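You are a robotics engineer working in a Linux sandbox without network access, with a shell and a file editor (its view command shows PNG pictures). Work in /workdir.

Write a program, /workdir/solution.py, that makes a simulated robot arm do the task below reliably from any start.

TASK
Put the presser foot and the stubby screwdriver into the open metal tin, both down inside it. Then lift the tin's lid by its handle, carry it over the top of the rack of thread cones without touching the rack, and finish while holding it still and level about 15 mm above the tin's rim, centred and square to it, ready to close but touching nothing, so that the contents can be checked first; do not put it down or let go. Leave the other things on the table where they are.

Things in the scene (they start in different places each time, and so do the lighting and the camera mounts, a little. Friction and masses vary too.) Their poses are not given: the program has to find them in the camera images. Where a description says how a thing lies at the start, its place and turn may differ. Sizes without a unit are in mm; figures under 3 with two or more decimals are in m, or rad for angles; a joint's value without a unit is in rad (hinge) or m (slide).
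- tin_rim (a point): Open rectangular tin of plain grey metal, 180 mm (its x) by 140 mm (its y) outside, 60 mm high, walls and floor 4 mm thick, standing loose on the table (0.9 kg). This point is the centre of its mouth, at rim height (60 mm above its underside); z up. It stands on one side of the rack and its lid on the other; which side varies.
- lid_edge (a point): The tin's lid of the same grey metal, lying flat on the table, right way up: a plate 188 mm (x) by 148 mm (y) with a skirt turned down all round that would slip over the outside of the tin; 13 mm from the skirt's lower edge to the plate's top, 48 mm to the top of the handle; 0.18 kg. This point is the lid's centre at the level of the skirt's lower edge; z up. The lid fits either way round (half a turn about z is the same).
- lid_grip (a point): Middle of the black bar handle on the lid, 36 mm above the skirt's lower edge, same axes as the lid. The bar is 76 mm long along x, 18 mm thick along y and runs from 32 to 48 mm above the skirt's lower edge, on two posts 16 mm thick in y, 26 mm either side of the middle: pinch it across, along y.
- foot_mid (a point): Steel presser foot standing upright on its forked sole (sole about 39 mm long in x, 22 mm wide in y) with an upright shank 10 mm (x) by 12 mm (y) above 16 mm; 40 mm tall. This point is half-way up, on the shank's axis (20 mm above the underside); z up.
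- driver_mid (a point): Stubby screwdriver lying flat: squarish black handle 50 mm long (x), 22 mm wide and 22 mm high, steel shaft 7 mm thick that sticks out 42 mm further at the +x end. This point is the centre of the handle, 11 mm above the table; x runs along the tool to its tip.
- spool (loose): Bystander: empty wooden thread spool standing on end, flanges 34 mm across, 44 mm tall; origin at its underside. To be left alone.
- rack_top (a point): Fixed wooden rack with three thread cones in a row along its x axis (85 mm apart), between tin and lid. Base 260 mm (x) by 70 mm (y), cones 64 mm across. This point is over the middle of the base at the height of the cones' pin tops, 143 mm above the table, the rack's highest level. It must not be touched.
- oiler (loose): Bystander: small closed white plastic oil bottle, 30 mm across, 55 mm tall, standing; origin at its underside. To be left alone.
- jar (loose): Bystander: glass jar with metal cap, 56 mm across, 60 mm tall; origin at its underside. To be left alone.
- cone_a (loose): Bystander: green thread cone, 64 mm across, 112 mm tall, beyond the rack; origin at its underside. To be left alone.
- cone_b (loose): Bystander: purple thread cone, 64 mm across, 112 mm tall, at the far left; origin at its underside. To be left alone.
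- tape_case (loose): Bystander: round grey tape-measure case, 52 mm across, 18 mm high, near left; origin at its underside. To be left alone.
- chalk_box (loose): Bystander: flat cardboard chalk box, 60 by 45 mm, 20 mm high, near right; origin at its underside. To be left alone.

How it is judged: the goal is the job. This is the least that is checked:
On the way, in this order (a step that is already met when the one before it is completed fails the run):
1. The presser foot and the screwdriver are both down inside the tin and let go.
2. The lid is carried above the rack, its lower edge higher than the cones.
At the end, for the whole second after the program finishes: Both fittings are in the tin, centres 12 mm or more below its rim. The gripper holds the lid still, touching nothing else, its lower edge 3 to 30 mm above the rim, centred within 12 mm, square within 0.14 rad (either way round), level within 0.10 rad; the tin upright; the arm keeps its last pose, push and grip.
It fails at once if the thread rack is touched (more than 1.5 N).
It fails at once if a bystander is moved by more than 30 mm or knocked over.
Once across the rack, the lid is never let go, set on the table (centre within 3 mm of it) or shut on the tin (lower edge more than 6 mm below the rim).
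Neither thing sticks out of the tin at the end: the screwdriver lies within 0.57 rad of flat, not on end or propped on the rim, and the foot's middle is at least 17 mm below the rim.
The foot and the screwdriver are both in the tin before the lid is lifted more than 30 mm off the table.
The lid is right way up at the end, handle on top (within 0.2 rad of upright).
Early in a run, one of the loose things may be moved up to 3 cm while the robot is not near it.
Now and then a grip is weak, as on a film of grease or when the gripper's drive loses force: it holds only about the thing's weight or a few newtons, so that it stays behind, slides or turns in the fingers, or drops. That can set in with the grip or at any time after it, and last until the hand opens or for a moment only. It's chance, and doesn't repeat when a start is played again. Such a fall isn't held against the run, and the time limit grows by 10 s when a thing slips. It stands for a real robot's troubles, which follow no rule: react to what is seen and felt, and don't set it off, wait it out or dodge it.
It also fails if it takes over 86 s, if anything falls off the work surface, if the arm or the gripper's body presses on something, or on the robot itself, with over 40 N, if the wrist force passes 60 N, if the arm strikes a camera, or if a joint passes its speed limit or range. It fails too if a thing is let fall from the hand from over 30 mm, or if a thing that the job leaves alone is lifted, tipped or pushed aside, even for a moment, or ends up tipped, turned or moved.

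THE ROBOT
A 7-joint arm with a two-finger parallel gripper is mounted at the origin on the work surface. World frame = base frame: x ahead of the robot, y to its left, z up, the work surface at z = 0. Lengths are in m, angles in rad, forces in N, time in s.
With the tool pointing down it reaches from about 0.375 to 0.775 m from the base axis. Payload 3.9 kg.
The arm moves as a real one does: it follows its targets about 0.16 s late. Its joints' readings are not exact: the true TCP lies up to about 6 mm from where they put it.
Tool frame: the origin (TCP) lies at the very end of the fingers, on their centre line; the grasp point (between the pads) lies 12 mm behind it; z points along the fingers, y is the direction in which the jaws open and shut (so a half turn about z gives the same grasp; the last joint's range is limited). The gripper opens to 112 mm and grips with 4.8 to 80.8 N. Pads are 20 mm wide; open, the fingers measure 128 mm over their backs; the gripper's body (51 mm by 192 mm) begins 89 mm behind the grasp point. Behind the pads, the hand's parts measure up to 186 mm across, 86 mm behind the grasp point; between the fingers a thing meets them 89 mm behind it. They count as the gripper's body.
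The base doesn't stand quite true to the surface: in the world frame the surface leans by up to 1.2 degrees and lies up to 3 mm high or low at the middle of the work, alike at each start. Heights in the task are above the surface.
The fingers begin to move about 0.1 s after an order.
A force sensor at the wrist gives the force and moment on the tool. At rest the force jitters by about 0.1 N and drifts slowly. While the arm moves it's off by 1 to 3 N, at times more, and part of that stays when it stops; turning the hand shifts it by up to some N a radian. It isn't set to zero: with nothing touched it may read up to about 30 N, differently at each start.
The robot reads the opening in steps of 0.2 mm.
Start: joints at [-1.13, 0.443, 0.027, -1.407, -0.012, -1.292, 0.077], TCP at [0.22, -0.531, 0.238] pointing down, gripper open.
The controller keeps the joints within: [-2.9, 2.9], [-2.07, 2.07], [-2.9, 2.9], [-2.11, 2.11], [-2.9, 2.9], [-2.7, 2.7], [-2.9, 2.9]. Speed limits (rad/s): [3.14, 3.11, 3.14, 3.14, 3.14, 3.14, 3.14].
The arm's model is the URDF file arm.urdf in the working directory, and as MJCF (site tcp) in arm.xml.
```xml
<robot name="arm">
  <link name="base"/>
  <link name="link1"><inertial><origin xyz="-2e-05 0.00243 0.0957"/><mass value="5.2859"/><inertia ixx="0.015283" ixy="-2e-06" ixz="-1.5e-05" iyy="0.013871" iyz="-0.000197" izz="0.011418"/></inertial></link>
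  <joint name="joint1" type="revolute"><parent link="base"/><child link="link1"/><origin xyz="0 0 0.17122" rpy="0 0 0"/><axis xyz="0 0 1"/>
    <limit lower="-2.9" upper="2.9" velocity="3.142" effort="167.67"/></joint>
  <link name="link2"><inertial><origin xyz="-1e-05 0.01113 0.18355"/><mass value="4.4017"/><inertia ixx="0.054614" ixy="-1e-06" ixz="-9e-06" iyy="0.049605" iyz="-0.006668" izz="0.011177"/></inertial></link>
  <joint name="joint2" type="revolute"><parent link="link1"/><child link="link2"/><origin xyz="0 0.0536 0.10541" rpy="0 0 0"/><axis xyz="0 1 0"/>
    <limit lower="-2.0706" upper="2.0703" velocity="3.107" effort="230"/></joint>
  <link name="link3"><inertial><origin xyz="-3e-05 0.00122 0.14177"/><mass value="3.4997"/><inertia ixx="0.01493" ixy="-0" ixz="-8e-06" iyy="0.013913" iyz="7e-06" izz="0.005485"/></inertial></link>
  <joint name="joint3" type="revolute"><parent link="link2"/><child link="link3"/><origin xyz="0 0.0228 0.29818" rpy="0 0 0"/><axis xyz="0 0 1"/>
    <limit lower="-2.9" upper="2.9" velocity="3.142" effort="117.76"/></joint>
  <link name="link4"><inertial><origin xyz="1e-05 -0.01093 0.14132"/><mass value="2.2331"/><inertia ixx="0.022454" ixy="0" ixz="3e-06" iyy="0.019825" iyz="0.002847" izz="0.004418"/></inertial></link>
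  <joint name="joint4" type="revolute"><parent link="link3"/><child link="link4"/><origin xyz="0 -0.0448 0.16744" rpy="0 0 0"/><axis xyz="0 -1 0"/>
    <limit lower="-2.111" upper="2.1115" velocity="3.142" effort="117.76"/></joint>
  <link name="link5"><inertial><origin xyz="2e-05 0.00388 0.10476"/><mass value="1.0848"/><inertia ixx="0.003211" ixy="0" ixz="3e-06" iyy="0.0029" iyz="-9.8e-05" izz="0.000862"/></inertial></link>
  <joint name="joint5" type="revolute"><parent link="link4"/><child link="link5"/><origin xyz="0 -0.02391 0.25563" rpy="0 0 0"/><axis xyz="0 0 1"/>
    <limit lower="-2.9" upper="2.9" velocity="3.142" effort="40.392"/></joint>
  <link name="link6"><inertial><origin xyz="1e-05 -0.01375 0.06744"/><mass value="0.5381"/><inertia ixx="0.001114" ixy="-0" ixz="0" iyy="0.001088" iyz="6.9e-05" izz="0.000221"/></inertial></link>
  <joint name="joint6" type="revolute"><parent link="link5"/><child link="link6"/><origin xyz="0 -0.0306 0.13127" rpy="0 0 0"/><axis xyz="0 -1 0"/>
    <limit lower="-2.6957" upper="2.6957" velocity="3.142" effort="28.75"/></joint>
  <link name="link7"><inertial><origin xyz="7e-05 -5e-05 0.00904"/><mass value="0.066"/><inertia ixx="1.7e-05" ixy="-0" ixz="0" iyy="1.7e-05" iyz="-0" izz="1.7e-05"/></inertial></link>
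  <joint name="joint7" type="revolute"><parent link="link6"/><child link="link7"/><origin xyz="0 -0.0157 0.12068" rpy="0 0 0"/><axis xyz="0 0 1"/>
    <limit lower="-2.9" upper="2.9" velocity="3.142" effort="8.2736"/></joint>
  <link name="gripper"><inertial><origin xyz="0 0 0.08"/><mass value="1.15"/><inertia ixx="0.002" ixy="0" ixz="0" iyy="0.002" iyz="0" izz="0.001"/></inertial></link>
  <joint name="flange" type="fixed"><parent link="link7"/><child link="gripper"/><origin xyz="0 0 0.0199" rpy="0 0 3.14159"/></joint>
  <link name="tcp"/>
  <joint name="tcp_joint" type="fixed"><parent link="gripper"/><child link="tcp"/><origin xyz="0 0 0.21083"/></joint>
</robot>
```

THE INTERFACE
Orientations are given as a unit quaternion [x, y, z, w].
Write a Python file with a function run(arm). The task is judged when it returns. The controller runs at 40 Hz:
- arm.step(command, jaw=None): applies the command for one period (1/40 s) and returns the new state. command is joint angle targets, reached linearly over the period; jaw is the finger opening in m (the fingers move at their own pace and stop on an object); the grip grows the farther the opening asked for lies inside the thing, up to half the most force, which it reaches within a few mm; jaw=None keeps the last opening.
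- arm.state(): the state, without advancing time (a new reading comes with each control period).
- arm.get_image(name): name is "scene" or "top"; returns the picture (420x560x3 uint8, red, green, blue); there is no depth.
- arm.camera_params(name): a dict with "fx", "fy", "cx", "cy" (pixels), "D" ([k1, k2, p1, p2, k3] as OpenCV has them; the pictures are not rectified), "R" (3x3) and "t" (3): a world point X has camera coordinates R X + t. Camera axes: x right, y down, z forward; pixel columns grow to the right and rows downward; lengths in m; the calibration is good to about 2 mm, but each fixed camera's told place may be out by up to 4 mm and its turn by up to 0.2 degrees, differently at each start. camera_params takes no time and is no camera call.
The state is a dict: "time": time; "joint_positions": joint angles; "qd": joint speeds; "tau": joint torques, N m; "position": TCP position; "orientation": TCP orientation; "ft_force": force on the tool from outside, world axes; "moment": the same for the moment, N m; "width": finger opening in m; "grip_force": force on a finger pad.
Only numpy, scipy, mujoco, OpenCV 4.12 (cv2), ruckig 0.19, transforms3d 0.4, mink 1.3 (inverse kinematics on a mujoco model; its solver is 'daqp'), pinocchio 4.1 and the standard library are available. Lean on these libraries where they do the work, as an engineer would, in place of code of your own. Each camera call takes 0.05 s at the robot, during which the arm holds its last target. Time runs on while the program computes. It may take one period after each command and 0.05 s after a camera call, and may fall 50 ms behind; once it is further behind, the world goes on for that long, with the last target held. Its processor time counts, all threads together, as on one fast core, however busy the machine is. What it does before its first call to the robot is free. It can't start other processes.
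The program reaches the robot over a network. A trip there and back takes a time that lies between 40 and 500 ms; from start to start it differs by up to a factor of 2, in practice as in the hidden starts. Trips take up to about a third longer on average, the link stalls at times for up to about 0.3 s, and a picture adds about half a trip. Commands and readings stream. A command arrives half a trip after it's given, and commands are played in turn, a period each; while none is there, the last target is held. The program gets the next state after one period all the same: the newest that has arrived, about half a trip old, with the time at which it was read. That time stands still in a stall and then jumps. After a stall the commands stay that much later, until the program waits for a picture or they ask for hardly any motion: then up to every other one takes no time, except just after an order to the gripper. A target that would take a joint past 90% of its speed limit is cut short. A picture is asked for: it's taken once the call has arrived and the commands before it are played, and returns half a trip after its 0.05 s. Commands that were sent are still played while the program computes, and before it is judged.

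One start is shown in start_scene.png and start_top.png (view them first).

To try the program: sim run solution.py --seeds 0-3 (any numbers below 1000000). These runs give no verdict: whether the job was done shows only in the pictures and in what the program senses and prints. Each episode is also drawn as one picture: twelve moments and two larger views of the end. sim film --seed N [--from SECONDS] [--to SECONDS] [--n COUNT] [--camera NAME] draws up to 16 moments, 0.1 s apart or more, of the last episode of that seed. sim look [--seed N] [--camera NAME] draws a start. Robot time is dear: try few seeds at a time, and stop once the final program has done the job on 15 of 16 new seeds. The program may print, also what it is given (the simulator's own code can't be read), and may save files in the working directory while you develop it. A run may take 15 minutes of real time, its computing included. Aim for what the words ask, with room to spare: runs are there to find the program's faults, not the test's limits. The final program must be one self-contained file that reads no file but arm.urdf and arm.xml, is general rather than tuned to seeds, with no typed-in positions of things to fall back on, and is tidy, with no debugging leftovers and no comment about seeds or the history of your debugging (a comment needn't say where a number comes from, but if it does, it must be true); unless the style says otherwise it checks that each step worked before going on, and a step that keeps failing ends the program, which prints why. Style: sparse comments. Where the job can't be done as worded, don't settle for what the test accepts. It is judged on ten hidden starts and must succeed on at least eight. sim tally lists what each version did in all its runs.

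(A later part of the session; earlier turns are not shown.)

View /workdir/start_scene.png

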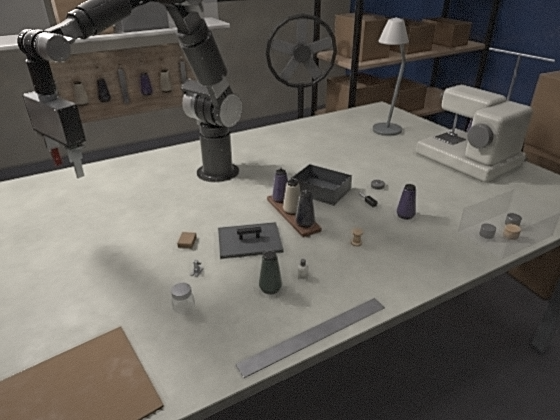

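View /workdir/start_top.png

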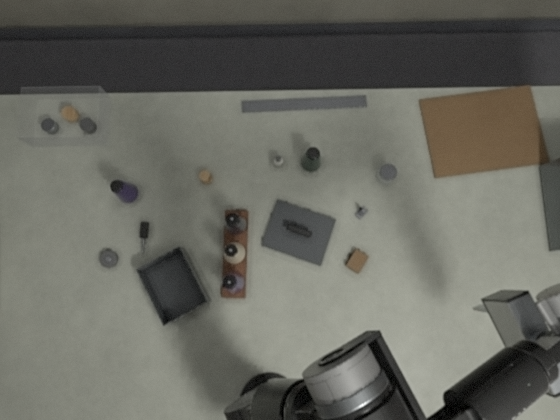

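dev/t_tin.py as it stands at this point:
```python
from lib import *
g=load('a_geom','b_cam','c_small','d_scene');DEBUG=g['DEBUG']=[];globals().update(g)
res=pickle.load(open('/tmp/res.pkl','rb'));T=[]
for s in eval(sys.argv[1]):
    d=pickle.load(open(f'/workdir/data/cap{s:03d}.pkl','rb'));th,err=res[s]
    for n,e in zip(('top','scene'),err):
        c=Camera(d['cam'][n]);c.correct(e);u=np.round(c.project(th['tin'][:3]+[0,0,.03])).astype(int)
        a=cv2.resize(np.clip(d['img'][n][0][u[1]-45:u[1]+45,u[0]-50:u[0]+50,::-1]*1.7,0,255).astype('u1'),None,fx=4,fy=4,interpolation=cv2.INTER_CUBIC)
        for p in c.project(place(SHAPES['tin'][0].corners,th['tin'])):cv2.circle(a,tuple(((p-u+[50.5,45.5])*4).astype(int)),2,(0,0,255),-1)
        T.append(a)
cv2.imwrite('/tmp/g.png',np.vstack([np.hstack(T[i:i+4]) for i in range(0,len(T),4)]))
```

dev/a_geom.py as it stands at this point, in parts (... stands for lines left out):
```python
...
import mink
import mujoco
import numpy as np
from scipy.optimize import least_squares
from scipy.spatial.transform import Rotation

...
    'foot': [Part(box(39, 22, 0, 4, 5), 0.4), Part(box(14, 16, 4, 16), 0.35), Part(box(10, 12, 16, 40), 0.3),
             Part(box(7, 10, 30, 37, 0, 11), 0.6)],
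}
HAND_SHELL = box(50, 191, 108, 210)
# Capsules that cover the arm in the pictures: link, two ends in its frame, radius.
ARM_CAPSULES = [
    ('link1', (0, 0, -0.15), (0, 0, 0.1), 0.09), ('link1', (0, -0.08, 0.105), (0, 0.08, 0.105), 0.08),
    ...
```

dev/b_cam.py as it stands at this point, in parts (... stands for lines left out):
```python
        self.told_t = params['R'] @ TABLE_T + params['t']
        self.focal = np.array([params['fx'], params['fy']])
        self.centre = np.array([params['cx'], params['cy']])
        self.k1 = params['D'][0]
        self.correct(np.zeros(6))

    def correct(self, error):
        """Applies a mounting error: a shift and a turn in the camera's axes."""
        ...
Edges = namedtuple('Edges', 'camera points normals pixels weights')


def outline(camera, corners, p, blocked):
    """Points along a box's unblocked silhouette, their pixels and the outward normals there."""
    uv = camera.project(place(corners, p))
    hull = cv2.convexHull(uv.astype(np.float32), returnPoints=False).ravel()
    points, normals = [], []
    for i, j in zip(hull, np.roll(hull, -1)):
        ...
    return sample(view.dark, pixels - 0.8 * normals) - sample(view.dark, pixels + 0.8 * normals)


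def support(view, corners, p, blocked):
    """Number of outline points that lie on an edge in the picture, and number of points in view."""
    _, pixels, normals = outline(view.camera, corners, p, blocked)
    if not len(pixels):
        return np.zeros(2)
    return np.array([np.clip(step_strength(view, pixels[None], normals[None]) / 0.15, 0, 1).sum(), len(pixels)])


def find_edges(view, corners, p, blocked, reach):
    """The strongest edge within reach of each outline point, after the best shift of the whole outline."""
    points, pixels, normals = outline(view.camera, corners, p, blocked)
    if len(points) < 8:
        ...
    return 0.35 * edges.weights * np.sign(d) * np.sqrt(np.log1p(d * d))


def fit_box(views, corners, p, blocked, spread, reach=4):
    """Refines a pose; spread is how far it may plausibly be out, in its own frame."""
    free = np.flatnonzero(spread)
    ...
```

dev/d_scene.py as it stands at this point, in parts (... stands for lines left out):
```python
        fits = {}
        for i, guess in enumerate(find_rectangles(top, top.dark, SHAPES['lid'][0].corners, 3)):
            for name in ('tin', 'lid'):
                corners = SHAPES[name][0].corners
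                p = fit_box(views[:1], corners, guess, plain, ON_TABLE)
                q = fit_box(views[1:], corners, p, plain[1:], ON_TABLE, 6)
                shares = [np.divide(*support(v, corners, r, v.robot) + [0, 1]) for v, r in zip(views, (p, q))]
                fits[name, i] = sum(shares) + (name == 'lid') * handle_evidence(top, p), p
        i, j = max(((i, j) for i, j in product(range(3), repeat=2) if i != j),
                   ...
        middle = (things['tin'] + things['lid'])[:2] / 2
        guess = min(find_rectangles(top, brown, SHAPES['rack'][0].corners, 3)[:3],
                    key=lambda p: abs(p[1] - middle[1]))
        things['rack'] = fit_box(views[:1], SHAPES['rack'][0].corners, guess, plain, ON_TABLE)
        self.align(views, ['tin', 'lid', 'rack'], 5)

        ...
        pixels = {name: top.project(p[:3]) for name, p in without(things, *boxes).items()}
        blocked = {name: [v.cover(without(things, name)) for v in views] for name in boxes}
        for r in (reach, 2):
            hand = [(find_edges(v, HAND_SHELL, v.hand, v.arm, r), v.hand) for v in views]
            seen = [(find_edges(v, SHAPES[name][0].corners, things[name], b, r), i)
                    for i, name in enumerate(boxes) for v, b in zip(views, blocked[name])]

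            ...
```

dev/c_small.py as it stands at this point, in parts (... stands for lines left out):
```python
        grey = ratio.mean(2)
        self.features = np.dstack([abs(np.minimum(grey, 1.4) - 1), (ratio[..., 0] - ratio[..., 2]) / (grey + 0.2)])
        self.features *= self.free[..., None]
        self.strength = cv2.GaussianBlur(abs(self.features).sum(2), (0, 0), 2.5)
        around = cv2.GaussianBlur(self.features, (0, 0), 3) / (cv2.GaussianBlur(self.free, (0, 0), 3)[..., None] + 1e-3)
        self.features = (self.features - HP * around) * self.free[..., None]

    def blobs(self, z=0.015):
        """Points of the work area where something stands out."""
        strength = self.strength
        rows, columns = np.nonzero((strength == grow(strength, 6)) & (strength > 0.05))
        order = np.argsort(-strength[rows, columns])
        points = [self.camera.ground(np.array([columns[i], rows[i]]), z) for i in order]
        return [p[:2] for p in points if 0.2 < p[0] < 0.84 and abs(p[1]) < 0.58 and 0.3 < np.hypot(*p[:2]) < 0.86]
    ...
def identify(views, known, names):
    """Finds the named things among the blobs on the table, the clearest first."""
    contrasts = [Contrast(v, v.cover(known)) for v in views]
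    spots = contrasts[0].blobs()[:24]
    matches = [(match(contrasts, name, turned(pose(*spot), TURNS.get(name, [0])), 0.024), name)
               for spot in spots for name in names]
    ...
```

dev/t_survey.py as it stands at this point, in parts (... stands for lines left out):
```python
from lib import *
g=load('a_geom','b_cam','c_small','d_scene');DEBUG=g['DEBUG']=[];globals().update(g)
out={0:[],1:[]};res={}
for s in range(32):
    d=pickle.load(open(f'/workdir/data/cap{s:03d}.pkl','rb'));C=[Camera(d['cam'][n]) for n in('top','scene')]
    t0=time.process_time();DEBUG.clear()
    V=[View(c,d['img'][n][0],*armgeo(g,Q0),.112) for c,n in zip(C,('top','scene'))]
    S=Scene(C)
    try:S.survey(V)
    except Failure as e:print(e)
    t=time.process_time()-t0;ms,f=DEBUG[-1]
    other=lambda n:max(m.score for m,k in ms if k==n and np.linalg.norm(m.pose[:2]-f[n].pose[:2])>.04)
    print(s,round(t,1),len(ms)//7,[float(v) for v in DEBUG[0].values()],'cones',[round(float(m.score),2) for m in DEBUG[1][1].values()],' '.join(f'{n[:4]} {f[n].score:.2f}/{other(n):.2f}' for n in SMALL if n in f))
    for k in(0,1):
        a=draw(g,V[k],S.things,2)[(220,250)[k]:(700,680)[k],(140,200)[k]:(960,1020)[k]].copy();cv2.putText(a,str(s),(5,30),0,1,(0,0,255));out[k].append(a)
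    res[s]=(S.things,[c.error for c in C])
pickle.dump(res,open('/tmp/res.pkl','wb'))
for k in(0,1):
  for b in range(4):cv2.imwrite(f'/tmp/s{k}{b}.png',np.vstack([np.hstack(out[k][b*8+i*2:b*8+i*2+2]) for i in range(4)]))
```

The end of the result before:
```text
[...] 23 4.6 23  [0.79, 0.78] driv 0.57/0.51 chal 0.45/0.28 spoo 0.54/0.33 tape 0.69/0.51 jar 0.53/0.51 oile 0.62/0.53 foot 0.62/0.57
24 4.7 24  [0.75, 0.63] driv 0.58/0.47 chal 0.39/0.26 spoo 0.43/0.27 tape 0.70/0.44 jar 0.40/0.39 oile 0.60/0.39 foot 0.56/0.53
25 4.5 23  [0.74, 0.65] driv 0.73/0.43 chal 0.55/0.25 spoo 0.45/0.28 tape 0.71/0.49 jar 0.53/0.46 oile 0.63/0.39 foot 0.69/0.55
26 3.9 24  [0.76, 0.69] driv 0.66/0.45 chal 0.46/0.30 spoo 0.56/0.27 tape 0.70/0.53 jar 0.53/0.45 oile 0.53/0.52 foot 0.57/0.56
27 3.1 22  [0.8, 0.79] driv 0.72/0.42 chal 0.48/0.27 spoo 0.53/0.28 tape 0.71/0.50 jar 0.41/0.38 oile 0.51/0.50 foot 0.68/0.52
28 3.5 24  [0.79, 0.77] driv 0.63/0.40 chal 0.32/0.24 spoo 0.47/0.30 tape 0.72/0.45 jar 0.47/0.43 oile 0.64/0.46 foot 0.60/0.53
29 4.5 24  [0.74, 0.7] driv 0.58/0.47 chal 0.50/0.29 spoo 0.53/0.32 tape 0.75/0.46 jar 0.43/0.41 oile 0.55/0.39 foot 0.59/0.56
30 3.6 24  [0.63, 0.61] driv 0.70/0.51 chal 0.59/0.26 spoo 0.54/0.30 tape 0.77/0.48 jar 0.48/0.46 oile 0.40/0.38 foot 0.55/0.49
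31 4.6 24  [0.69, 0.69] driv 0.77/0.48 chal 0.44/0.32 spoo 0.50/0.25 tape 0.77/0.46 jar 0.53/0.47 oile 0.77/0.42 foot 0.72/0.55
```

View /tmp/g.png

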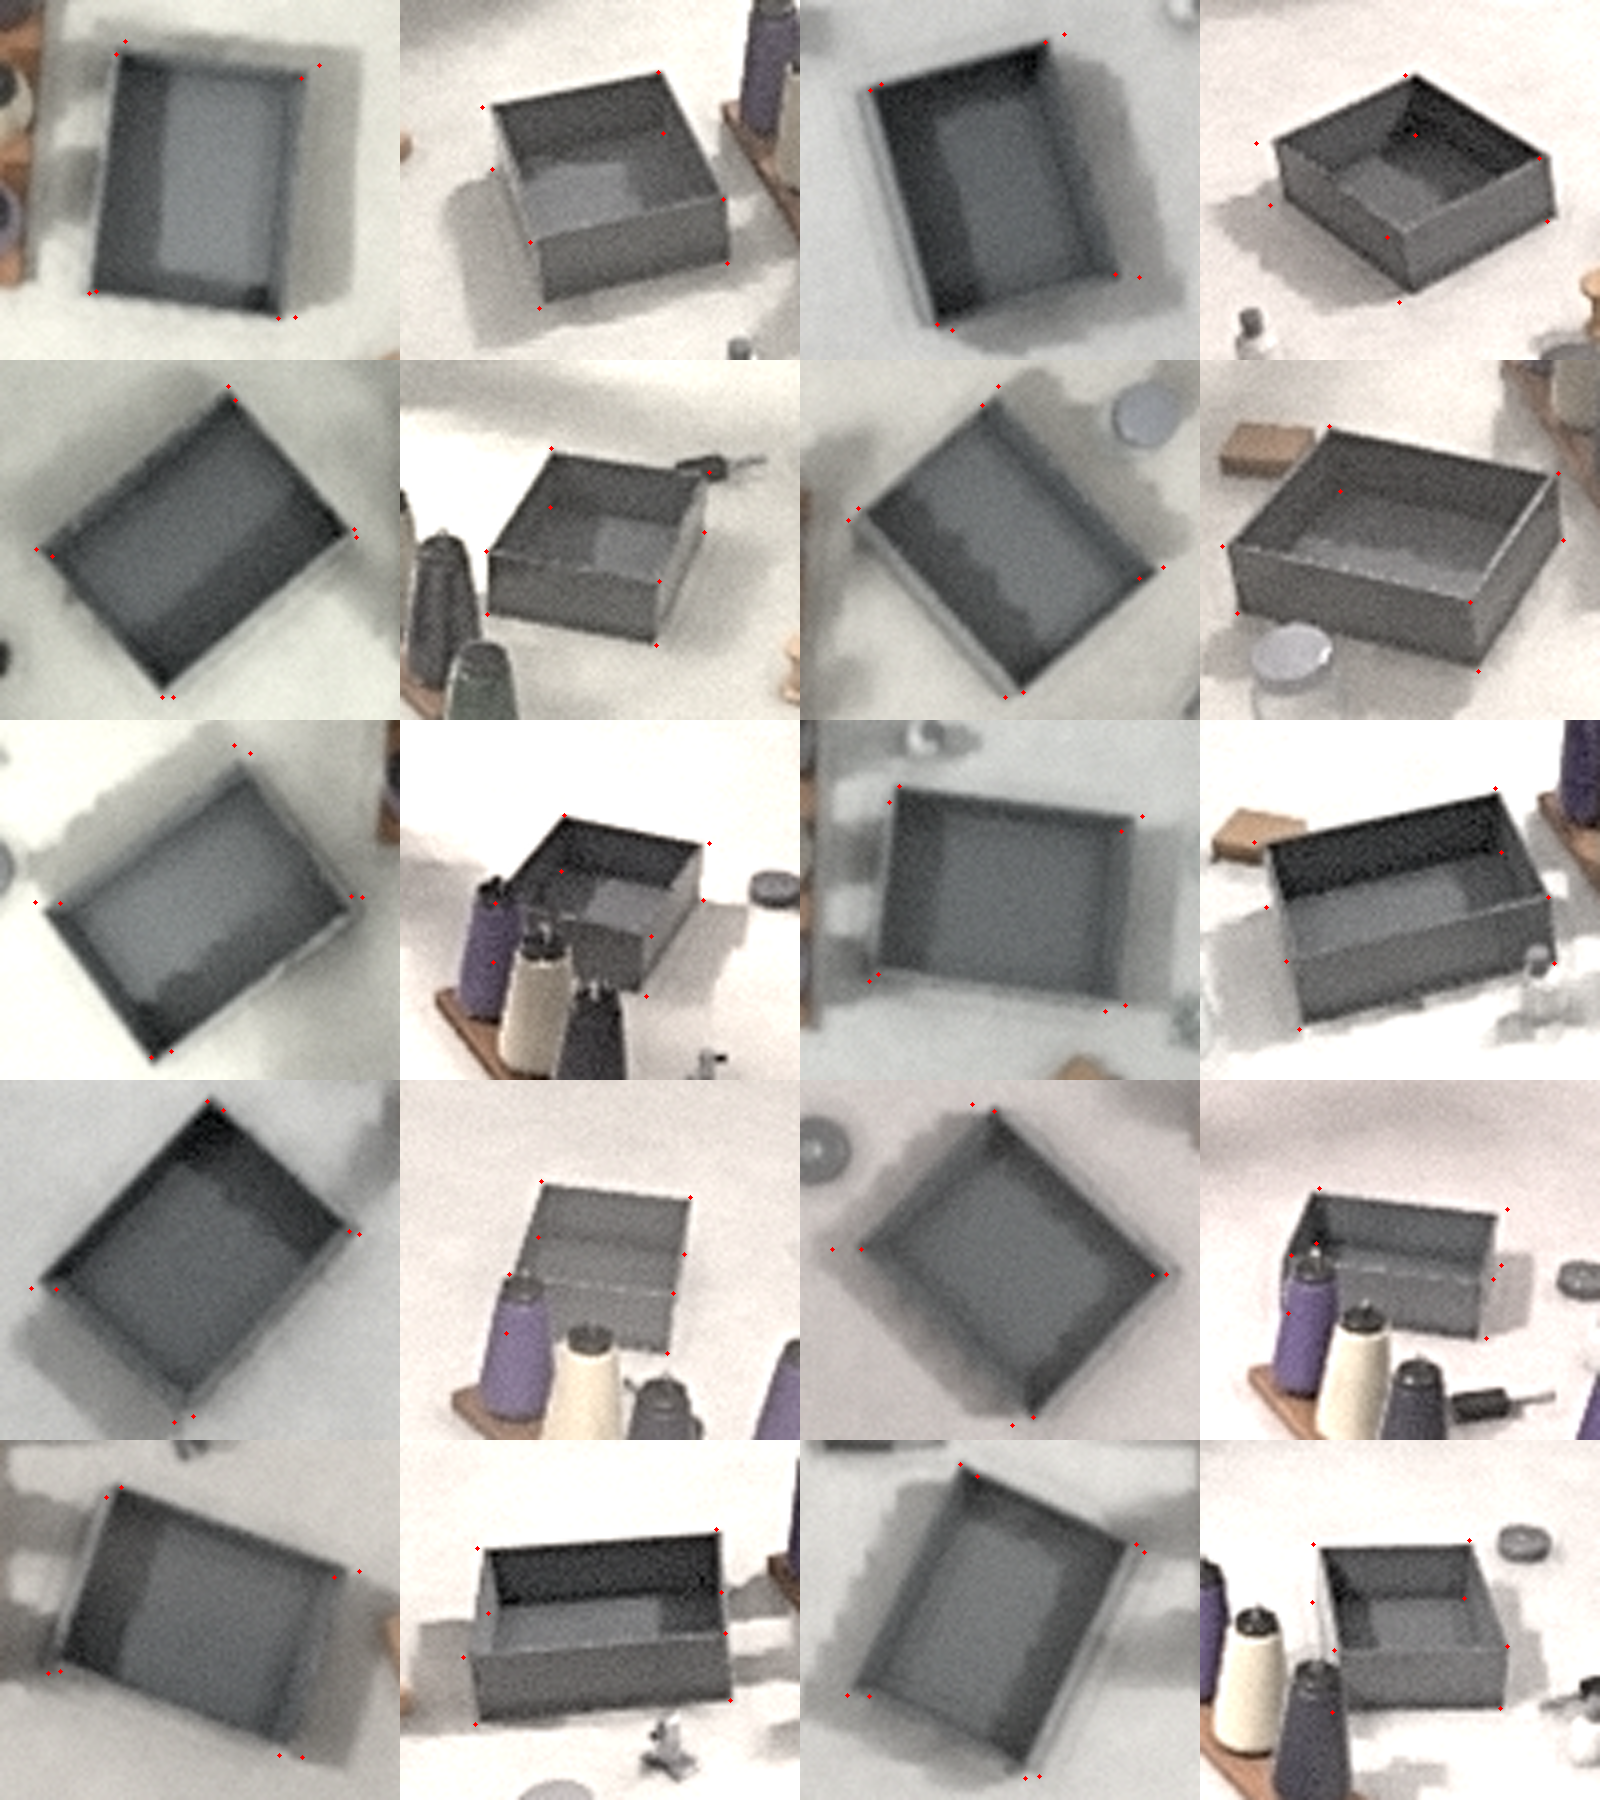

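```bash
cd /workdir/dev; python - <<'E'
s=open('a_geom.py').read()
s=s.replace("HAND_SHELL = box(50, 191, 108, 210)\n","""# Outlines that show as dark-to-light edges, for the top and the scene camera.
OUTLINES = {
    'tin': (box(174, 134, 60, 60), np.vstack([box(180, 140, 0, 0), box(176, 136, 60, 60)])),
    'lid': (box(188, 148, 0, 13),) * 2,
    'rack': (box(260, 70, 0, 16),) * 2,
    'hand': (box(50, 191, 108, 210),) * 2,
}
""").replace("import least_squares","import least_squares, linear_sum_assignment")
open('a_geom.py','w').write(s)
s=open('b_cam.py').read()
s=s.replace("""        self.k1 = params['D'][0]
""","""        self.k1 = params['D'][0]
        self.oblique = int(self.told_R[2, 2] > -0.9)
""").replace("def outline(camera, corners, p, blocked):","def outline(camera, name, p, blocked):").replace("""    uv = camera.project(place(corners, p))
""","""    corners = OUTLINES[name][camera.oblique]
    uv = camera.project(place(corners, p))
""")
for f in('support(view, ','outline(view.camera, ','find_edges(view, ','fit_box(views, ','find_edges(v, '):s=s.replace(f+'corners',f+'name')
open('b_cam.py','w').write(s)
s=open('d_scene.py').read()
s=s.replace("                corners = SHAPES[name][0].corners\n","").replace("], corners,","], name,").replace("support(v, corners","support(v, name").replace("views[:1], SHAPES['rack'][0].corners","views[:1], 'rack'").replace("HAND_SHELL","'hand'").replace("v, SHAPES[name][0].corners","v, name")
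open('d_scene.py','w').write(s)
s=open('c_small.py').read()
s=s.replace("""        self.strength = cv2.GaussianBlur(abs(self.features).sum(2), (0, 0), 2.5)
""","").replace("""        strength = self.strength
        rows, columns = np.nonzero((strength == grow(strength, 6)) & (strength > 0.05))
""","""        strength = cv2.GaussianBlur(np.maximum(self.features, 0).sum(2), (0, 0), 2.5)
        strength[grow(1 - self.free, 3) > 0] = 0
        rows, columns = np.nonzero((strength == grow(strength, 8)) & (strength > 0.012))
""")
a=s.index("    spots = contrasts[0].blobs()[:24]")
s=s[:a]+"""    spots = []
    for spot in contrasts[0].blobs():
        if all(np.linalg.norm(spot - other) > 0.04 for other in spots):
            spots.append(spot)
    spots = spots[:len(names) + 7]
    matches = [[match(contrasts, name, turned(pose(*spot), TURNS.get(name, [0])), 0.024) for spot in spots]
               for name in names]
    chosen = linear_sum_assignment([[m.score for m in row] for row in matches], maximize=True)
    DEBUG.append(([(m, n) for n, row in zip(names, matches) for m in row], {names[i]: matches[i][j] for i, j in zip(*chosen)}, dict(zip(names, chosen[1]))))
    return {names[i]: sharpen(contrasts, names[i], matches[i][j].pose).pose
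            for i, j in zip(*chosen) if matches[i][j].score > 0.2}
"""
open('c_small.py','w').write(s)
s=open('t_survey.py').read()
s=s.replace("ms,f=DEBUG[-1]","ms,f,rank=DEBUG[-1]").replace("{other(n):.2f}","{other(n):.2f}#{rank[n]}").replace("[float(v) for v in DEBUG[0].values()],","")
s+='''
T=[]
for s in range(32):
    d=pickle.load(open(f'/workdir/data/cap{s:03d}.pkl','rb'));th,err=res[s];row=[]
    for nm in('foot','oiler','jar','driver'):
      for n,e in zip(('top','scene'),err):
        c=Camera(d['cam'][n]);c.correct(e);u=np.round(c.project(th[nm][:3]+[0,0,.02])).astype(int)
        a=cv2.resize(np.clip(d['img'][n][0][u[1]-17:u[1]+18,u[0]-18:u[0]+19,::-1]*1.4,0,255).astype('u1'),None,fx=3,fy=3,interpolation=cv2.INTER_CUBIC)
        P={'foot':[[0,0,.04],[.024,0,0]],'oiler':[[0,0,.055]],'jar':[[0,0,.06]],'driver':[[0,0,.022],[.05,0,.011]]}[nm]
        for p,col in zip(c.project(place(np.array(P),th[nm])),((0,0,255),(0,255,0))):cv2.circle(a,tuple(((p-u+[18.5,17.5])*3).astype(int)),2,col,-1)
        row.append(a)
    cv2.putText(row[0],str(s),(0,15),0,.5,(0,0,255));T.append(np.hstack(row))
cv2.imwrite('/tmp/c.png',np.hstack([np.vstack(T[:16]),np.vstack(T[16:])]))
'''
open('t_survey.py','w').write(s)
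E
OMP_NUM_THREADS=1 python t_survey.py;python t_tin.py "[0,2,8,10,11,13,14,19,24,30]"
```

View /tmp/g.png

View /tmp/c.png

```text
0 3.4 14 cones [0.71, 0.61] driv 0.75/0.43#0 chal 0.43/0.29#4 spoo 0.49/0.26#3 tape 0.62/0.42#2 jar 0.38/0.37#11 oile 0.64/0.41#7 foot 0.71/0.52#5
1 3.0 14 cones [0.55, 0.48] driv 0.58/0.48#0 chal 0.40/0.27#3 spoo 0.54/0.35#4 tape 0.77/0.47#8 jar 0.43/0.36#13 oile 0.65/0.43#7 foot 0.75/0.54#2
2 3.6 14 cones [0.54, 0.41] driv 0.73/0.40#1 chal 0.45/0.26#5 spoo 0.60/0.31#4 tape 0.46/0.41#11 jar 0.45/0.50#8 oile 0.64/0.41#7 foot 0.65/0.49#3
3 3.5 14 cones [0.75, 0.42] driv 0.71/0.46#0 chal 0.44/0.26#4 spoo 0.39/0.35#7 tape 0.67/0.46#5 jar 0.47/0.42#11 oile 0.67/0.48#6 foot 0.71/0.54#1
4 3.5 14 cones [0.78, 0.46] driv 0.65/0.51#0 chal 0.46/0.27#3 spoo 0.52/0.27#2 tape 0.75/0.53#7 jar 0.47/0.44#11 oile 0.64/0.39#6 foot 0.81/0.63#5
5 3.5 14 cones [0.67, 0.49] driv 0.73/0.53#0 chal 0.46/0.27#5 spoo 0.51/0.27#1 tape 0.75/0.57#10 jar 0.53/0.49#13 oile 0.70/0.39#6 foot 0.65/0.59#3
6 3.5 14 cones [0.47, 0.46] driv 0.65/0.50#0 chal 0.58/0.28#4 spoo 0.49/0.32#8 tape 0.73/0.55#7 jar 0.54/0.39#13 oile 0.55/0.49#6 foot 0.75/0.59#5
7 3.2 14 cones [0.75, 0.44] driv 0.63/0.47#1 chal 0.58/0.27#4 spoo 0.52/0.25#0 tape 0.74/0.50#9 jar 0.58/0.43#11 oile 0.62/0.44#7 foot 0.69/0.53#6
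8 2.3 14 cones [0.78, 0.61] driv 0.76/0.46#0 chal 0.40/0.26#4 spoo 0.52/0.28#5 tape 0.75/0.51#9 jar 0.50/0.39#12 oile 0.72/0.52#8 foot 0.75/0.52#6
9 3.0 14 cones [0.77, 0.37] driv 0.77/0.44#0 chal 0.50/0.24#5 spoo 0.47/0.35#1 tape 0.67/0.52#3 jar 0.40/0.39#10 oile 0.46/0.40#7 foot 0.66/0.59#4
10 3.6 14 cones [0.52, 0.37] driv 0.69/0.46#0 chal 0.55/0.25#5 spoo 0.49/0.26#6 tape 0.47/0.46#7 jar 0.42/0.41#11 oile 0.63/0.41#8 foot 0.69/0.56#3
11 3.5 14 cones [0.82, 0.42] driv 0.77/0.51#0 chal 0.51/0.28#6 spoo 0.55/0.27#3 tape 0.75/0.51#5 jar 0.36/0.35#9 oile 0.71/0.38#7 foot 0.64/0.52#8
12 3.4 14 cones [0.63, 0.47] driv 0.69/0.64#1 chal 0.53/0.26#3 spoo 0.54/0.26#0 tape 0.74/0.53#8 jar 0.40/0.40#5 oile 0.47/0.42#6 foot 0.64/0.60#7
13 3.2 14 cones [0.54, 0.44] driv 0.69/0.53#1 chal 0.52/0.27#3 spoo 0.52/0.26#0 tape 0.68/0.51#4 jar 0.41/0.38#11 oile 0.37/0.37#8 foot 0.62/0.56#7
14 3.2 14 cones [0.82, 0.77] driv 0.76/0.48#1 chal 0.38/0.32#5 spoo 0.51/0.30#0 tape 0.79/0.51#10 jar 0.52/0.45#12 oile 0.48/0.55#9 foot 0.60/0.61#4
15 3.3 14 cones [0.37, 0.34] driv 0.77/0.48#0 chal 0.60/0.28#5 spoo 0.55/0.29#4 tape 0.78/0.51#9 jar 0.38/0.36#12 oile 0.70/0.40#6 foot 0.59/0.56#10
16 3.5 14 cones [0.37, 0.31] driv 0.78/0.46#0 chal 0.23/0.24#3 spoo 0.52/0.25#2 tape 0.73/0.52#8 jar 0.39/0.36#9 oile 0.65/0.41#4 foot 0.68/0.62#5
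17 3.5 14 cones [0.41, 0.39] driv 0.76/0.42#0 chal 0.55/0.23#5 spoo 0.53/0.27#4 tape 0.54/0.46#10 jar 0.56/0.52#9 oile 0.69/0.39#7 foot 0.68/0.59#3
cannot find chalk_box
18 3.4 14 cones [0.49, 0.39] driv 0.62/0.50#1 chal 0.19/0.25#6 spoo 0.51/0.21#3 tape 0.69/0.52#4 jar 0.48/0.45#11 oile 0.43/0.38#7 foot 0.71/0.50#2
19 3.3 14 cones [0.71, 0.43] driv 0.60/0.49#3 chal 0.59/0.25#4 spoo 0.55/0.31#1 tape 0.80/0.50#9 jar 0.45/0.52#13 oile 0.52/0.42#12 foot 0.53/0.51#6
20 3.4 14 cones [0.71, 0.42] driv 0.61/0.50#1 chal 0.48/0.25#4 spoo 0.58/0.28#2 tape 0.82/0.48#6 jar 0.51/0.47#12 oile 0.76/0.40#5 foot 0.64/0.53#9
21 3.4 14 cones [0.43, 0.27] driv 0.65/0.45#10 chal 0.53/0.35#3 spoo 0.49/0.36#0 tape 0.74/0.47#8 jar 0.54/0.43#9 oile 0.72/0.40#5 foot 0.79/0.61#2
22 3.4 14 cones [0.37, 0.36] driv 0.58/0.51#0 chal 0.35/0.28#5 spoo 0.43/0.26#3 tape 0.53/0.52#7 jar 0.49/0.46#12 oile 0.69/0.49#6 foot 0.68/0.60#2
23 3.2 14 cones [0.36, 0.35] driv 0.58/0.51#2 chal 0.45/0.28#6 spoo 0.54/0.32#1 tape 0.69/0.52#7 jar 0.54/0.48#10 oile 0.62/0.53#5 foot 0.63/0.57#4
24 3.3 14 cones [0.71, 0.7] driv 0.57/0.49#1 chal 0.38/0.26#7 spoo 0.44/0.27#0 tape 0.69/0.43#5 jar 0.38/0.38#10 oile 0.63/0.35#6 foot 0.57/0.50#3
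25 3.5 14 cones [0.43, 0.3] driv 0.75/0.40#0 chal 0.38/0.26#12 spoo 0.45/0.30#4 tape 0.71/0.50#8 jar 0.47/0.39#13 oile 0.63/0.38#5 foot 0.68/0.57#3
26 3.4 14 cones [0.61, 0.32] driv 0.65/0.44#1 chal 0.30/0.26#9 spoo 0.56/0.27#3 tape 0.71/0.54#8 jar 0.54/0.46#13 oile 0.54/0.51#5 foot 0.56/0.55#12
27 3.3 14 cones [0.41, 0.38] driv 0.67/0.47#2 chal 0.48/0.43#7 spoo 0.52/0.28#0 tape 0.53/0.52#10 jar 0.40/0.37#8 oile 0.50/0.39#11 foot 0.50/0.51#6
28 3.5 14 cones [0.76, 0.4] driv 0.62/0.42#1 chal 0.32/0.24#6 spoo 0.41/0.30#3 tape 0.70/0.51#7 jar 0.47/0.39#12 oile 0.61/0.37#9 foot 0.59/0.47#4
29 3.6 14 cones [0.64, 0.41] driv 0.59/0.48#0 chal 0.49/0.29#3 spoo 0.54/0.32#2 tape 0.74/0.45#6 jar 0.42/0.36#9 oile 0.56/0.39#7 foot 0.58/0.52#5
30 3.3 14 cones [0.36, 0.34] driv 0.69/0.46#2 chal 0.26/0.26#0 spoo 0.54/0.26#1 tape 0.77/0.52#7 jar 0.37/0.36#8 oile 0.39/0.42#10 foot 0.60/0.54#11
31 3.3 14 cones [0.57, 0.36] driv 0.77/0.47#0 chal 0.43/0.32#4 spoo 0.50/0.25#2 tape 0.76/0.46#7 jar 0.50/0.49#12 oile 0.76/0.36#5 foot 0.72/0.53#6
```

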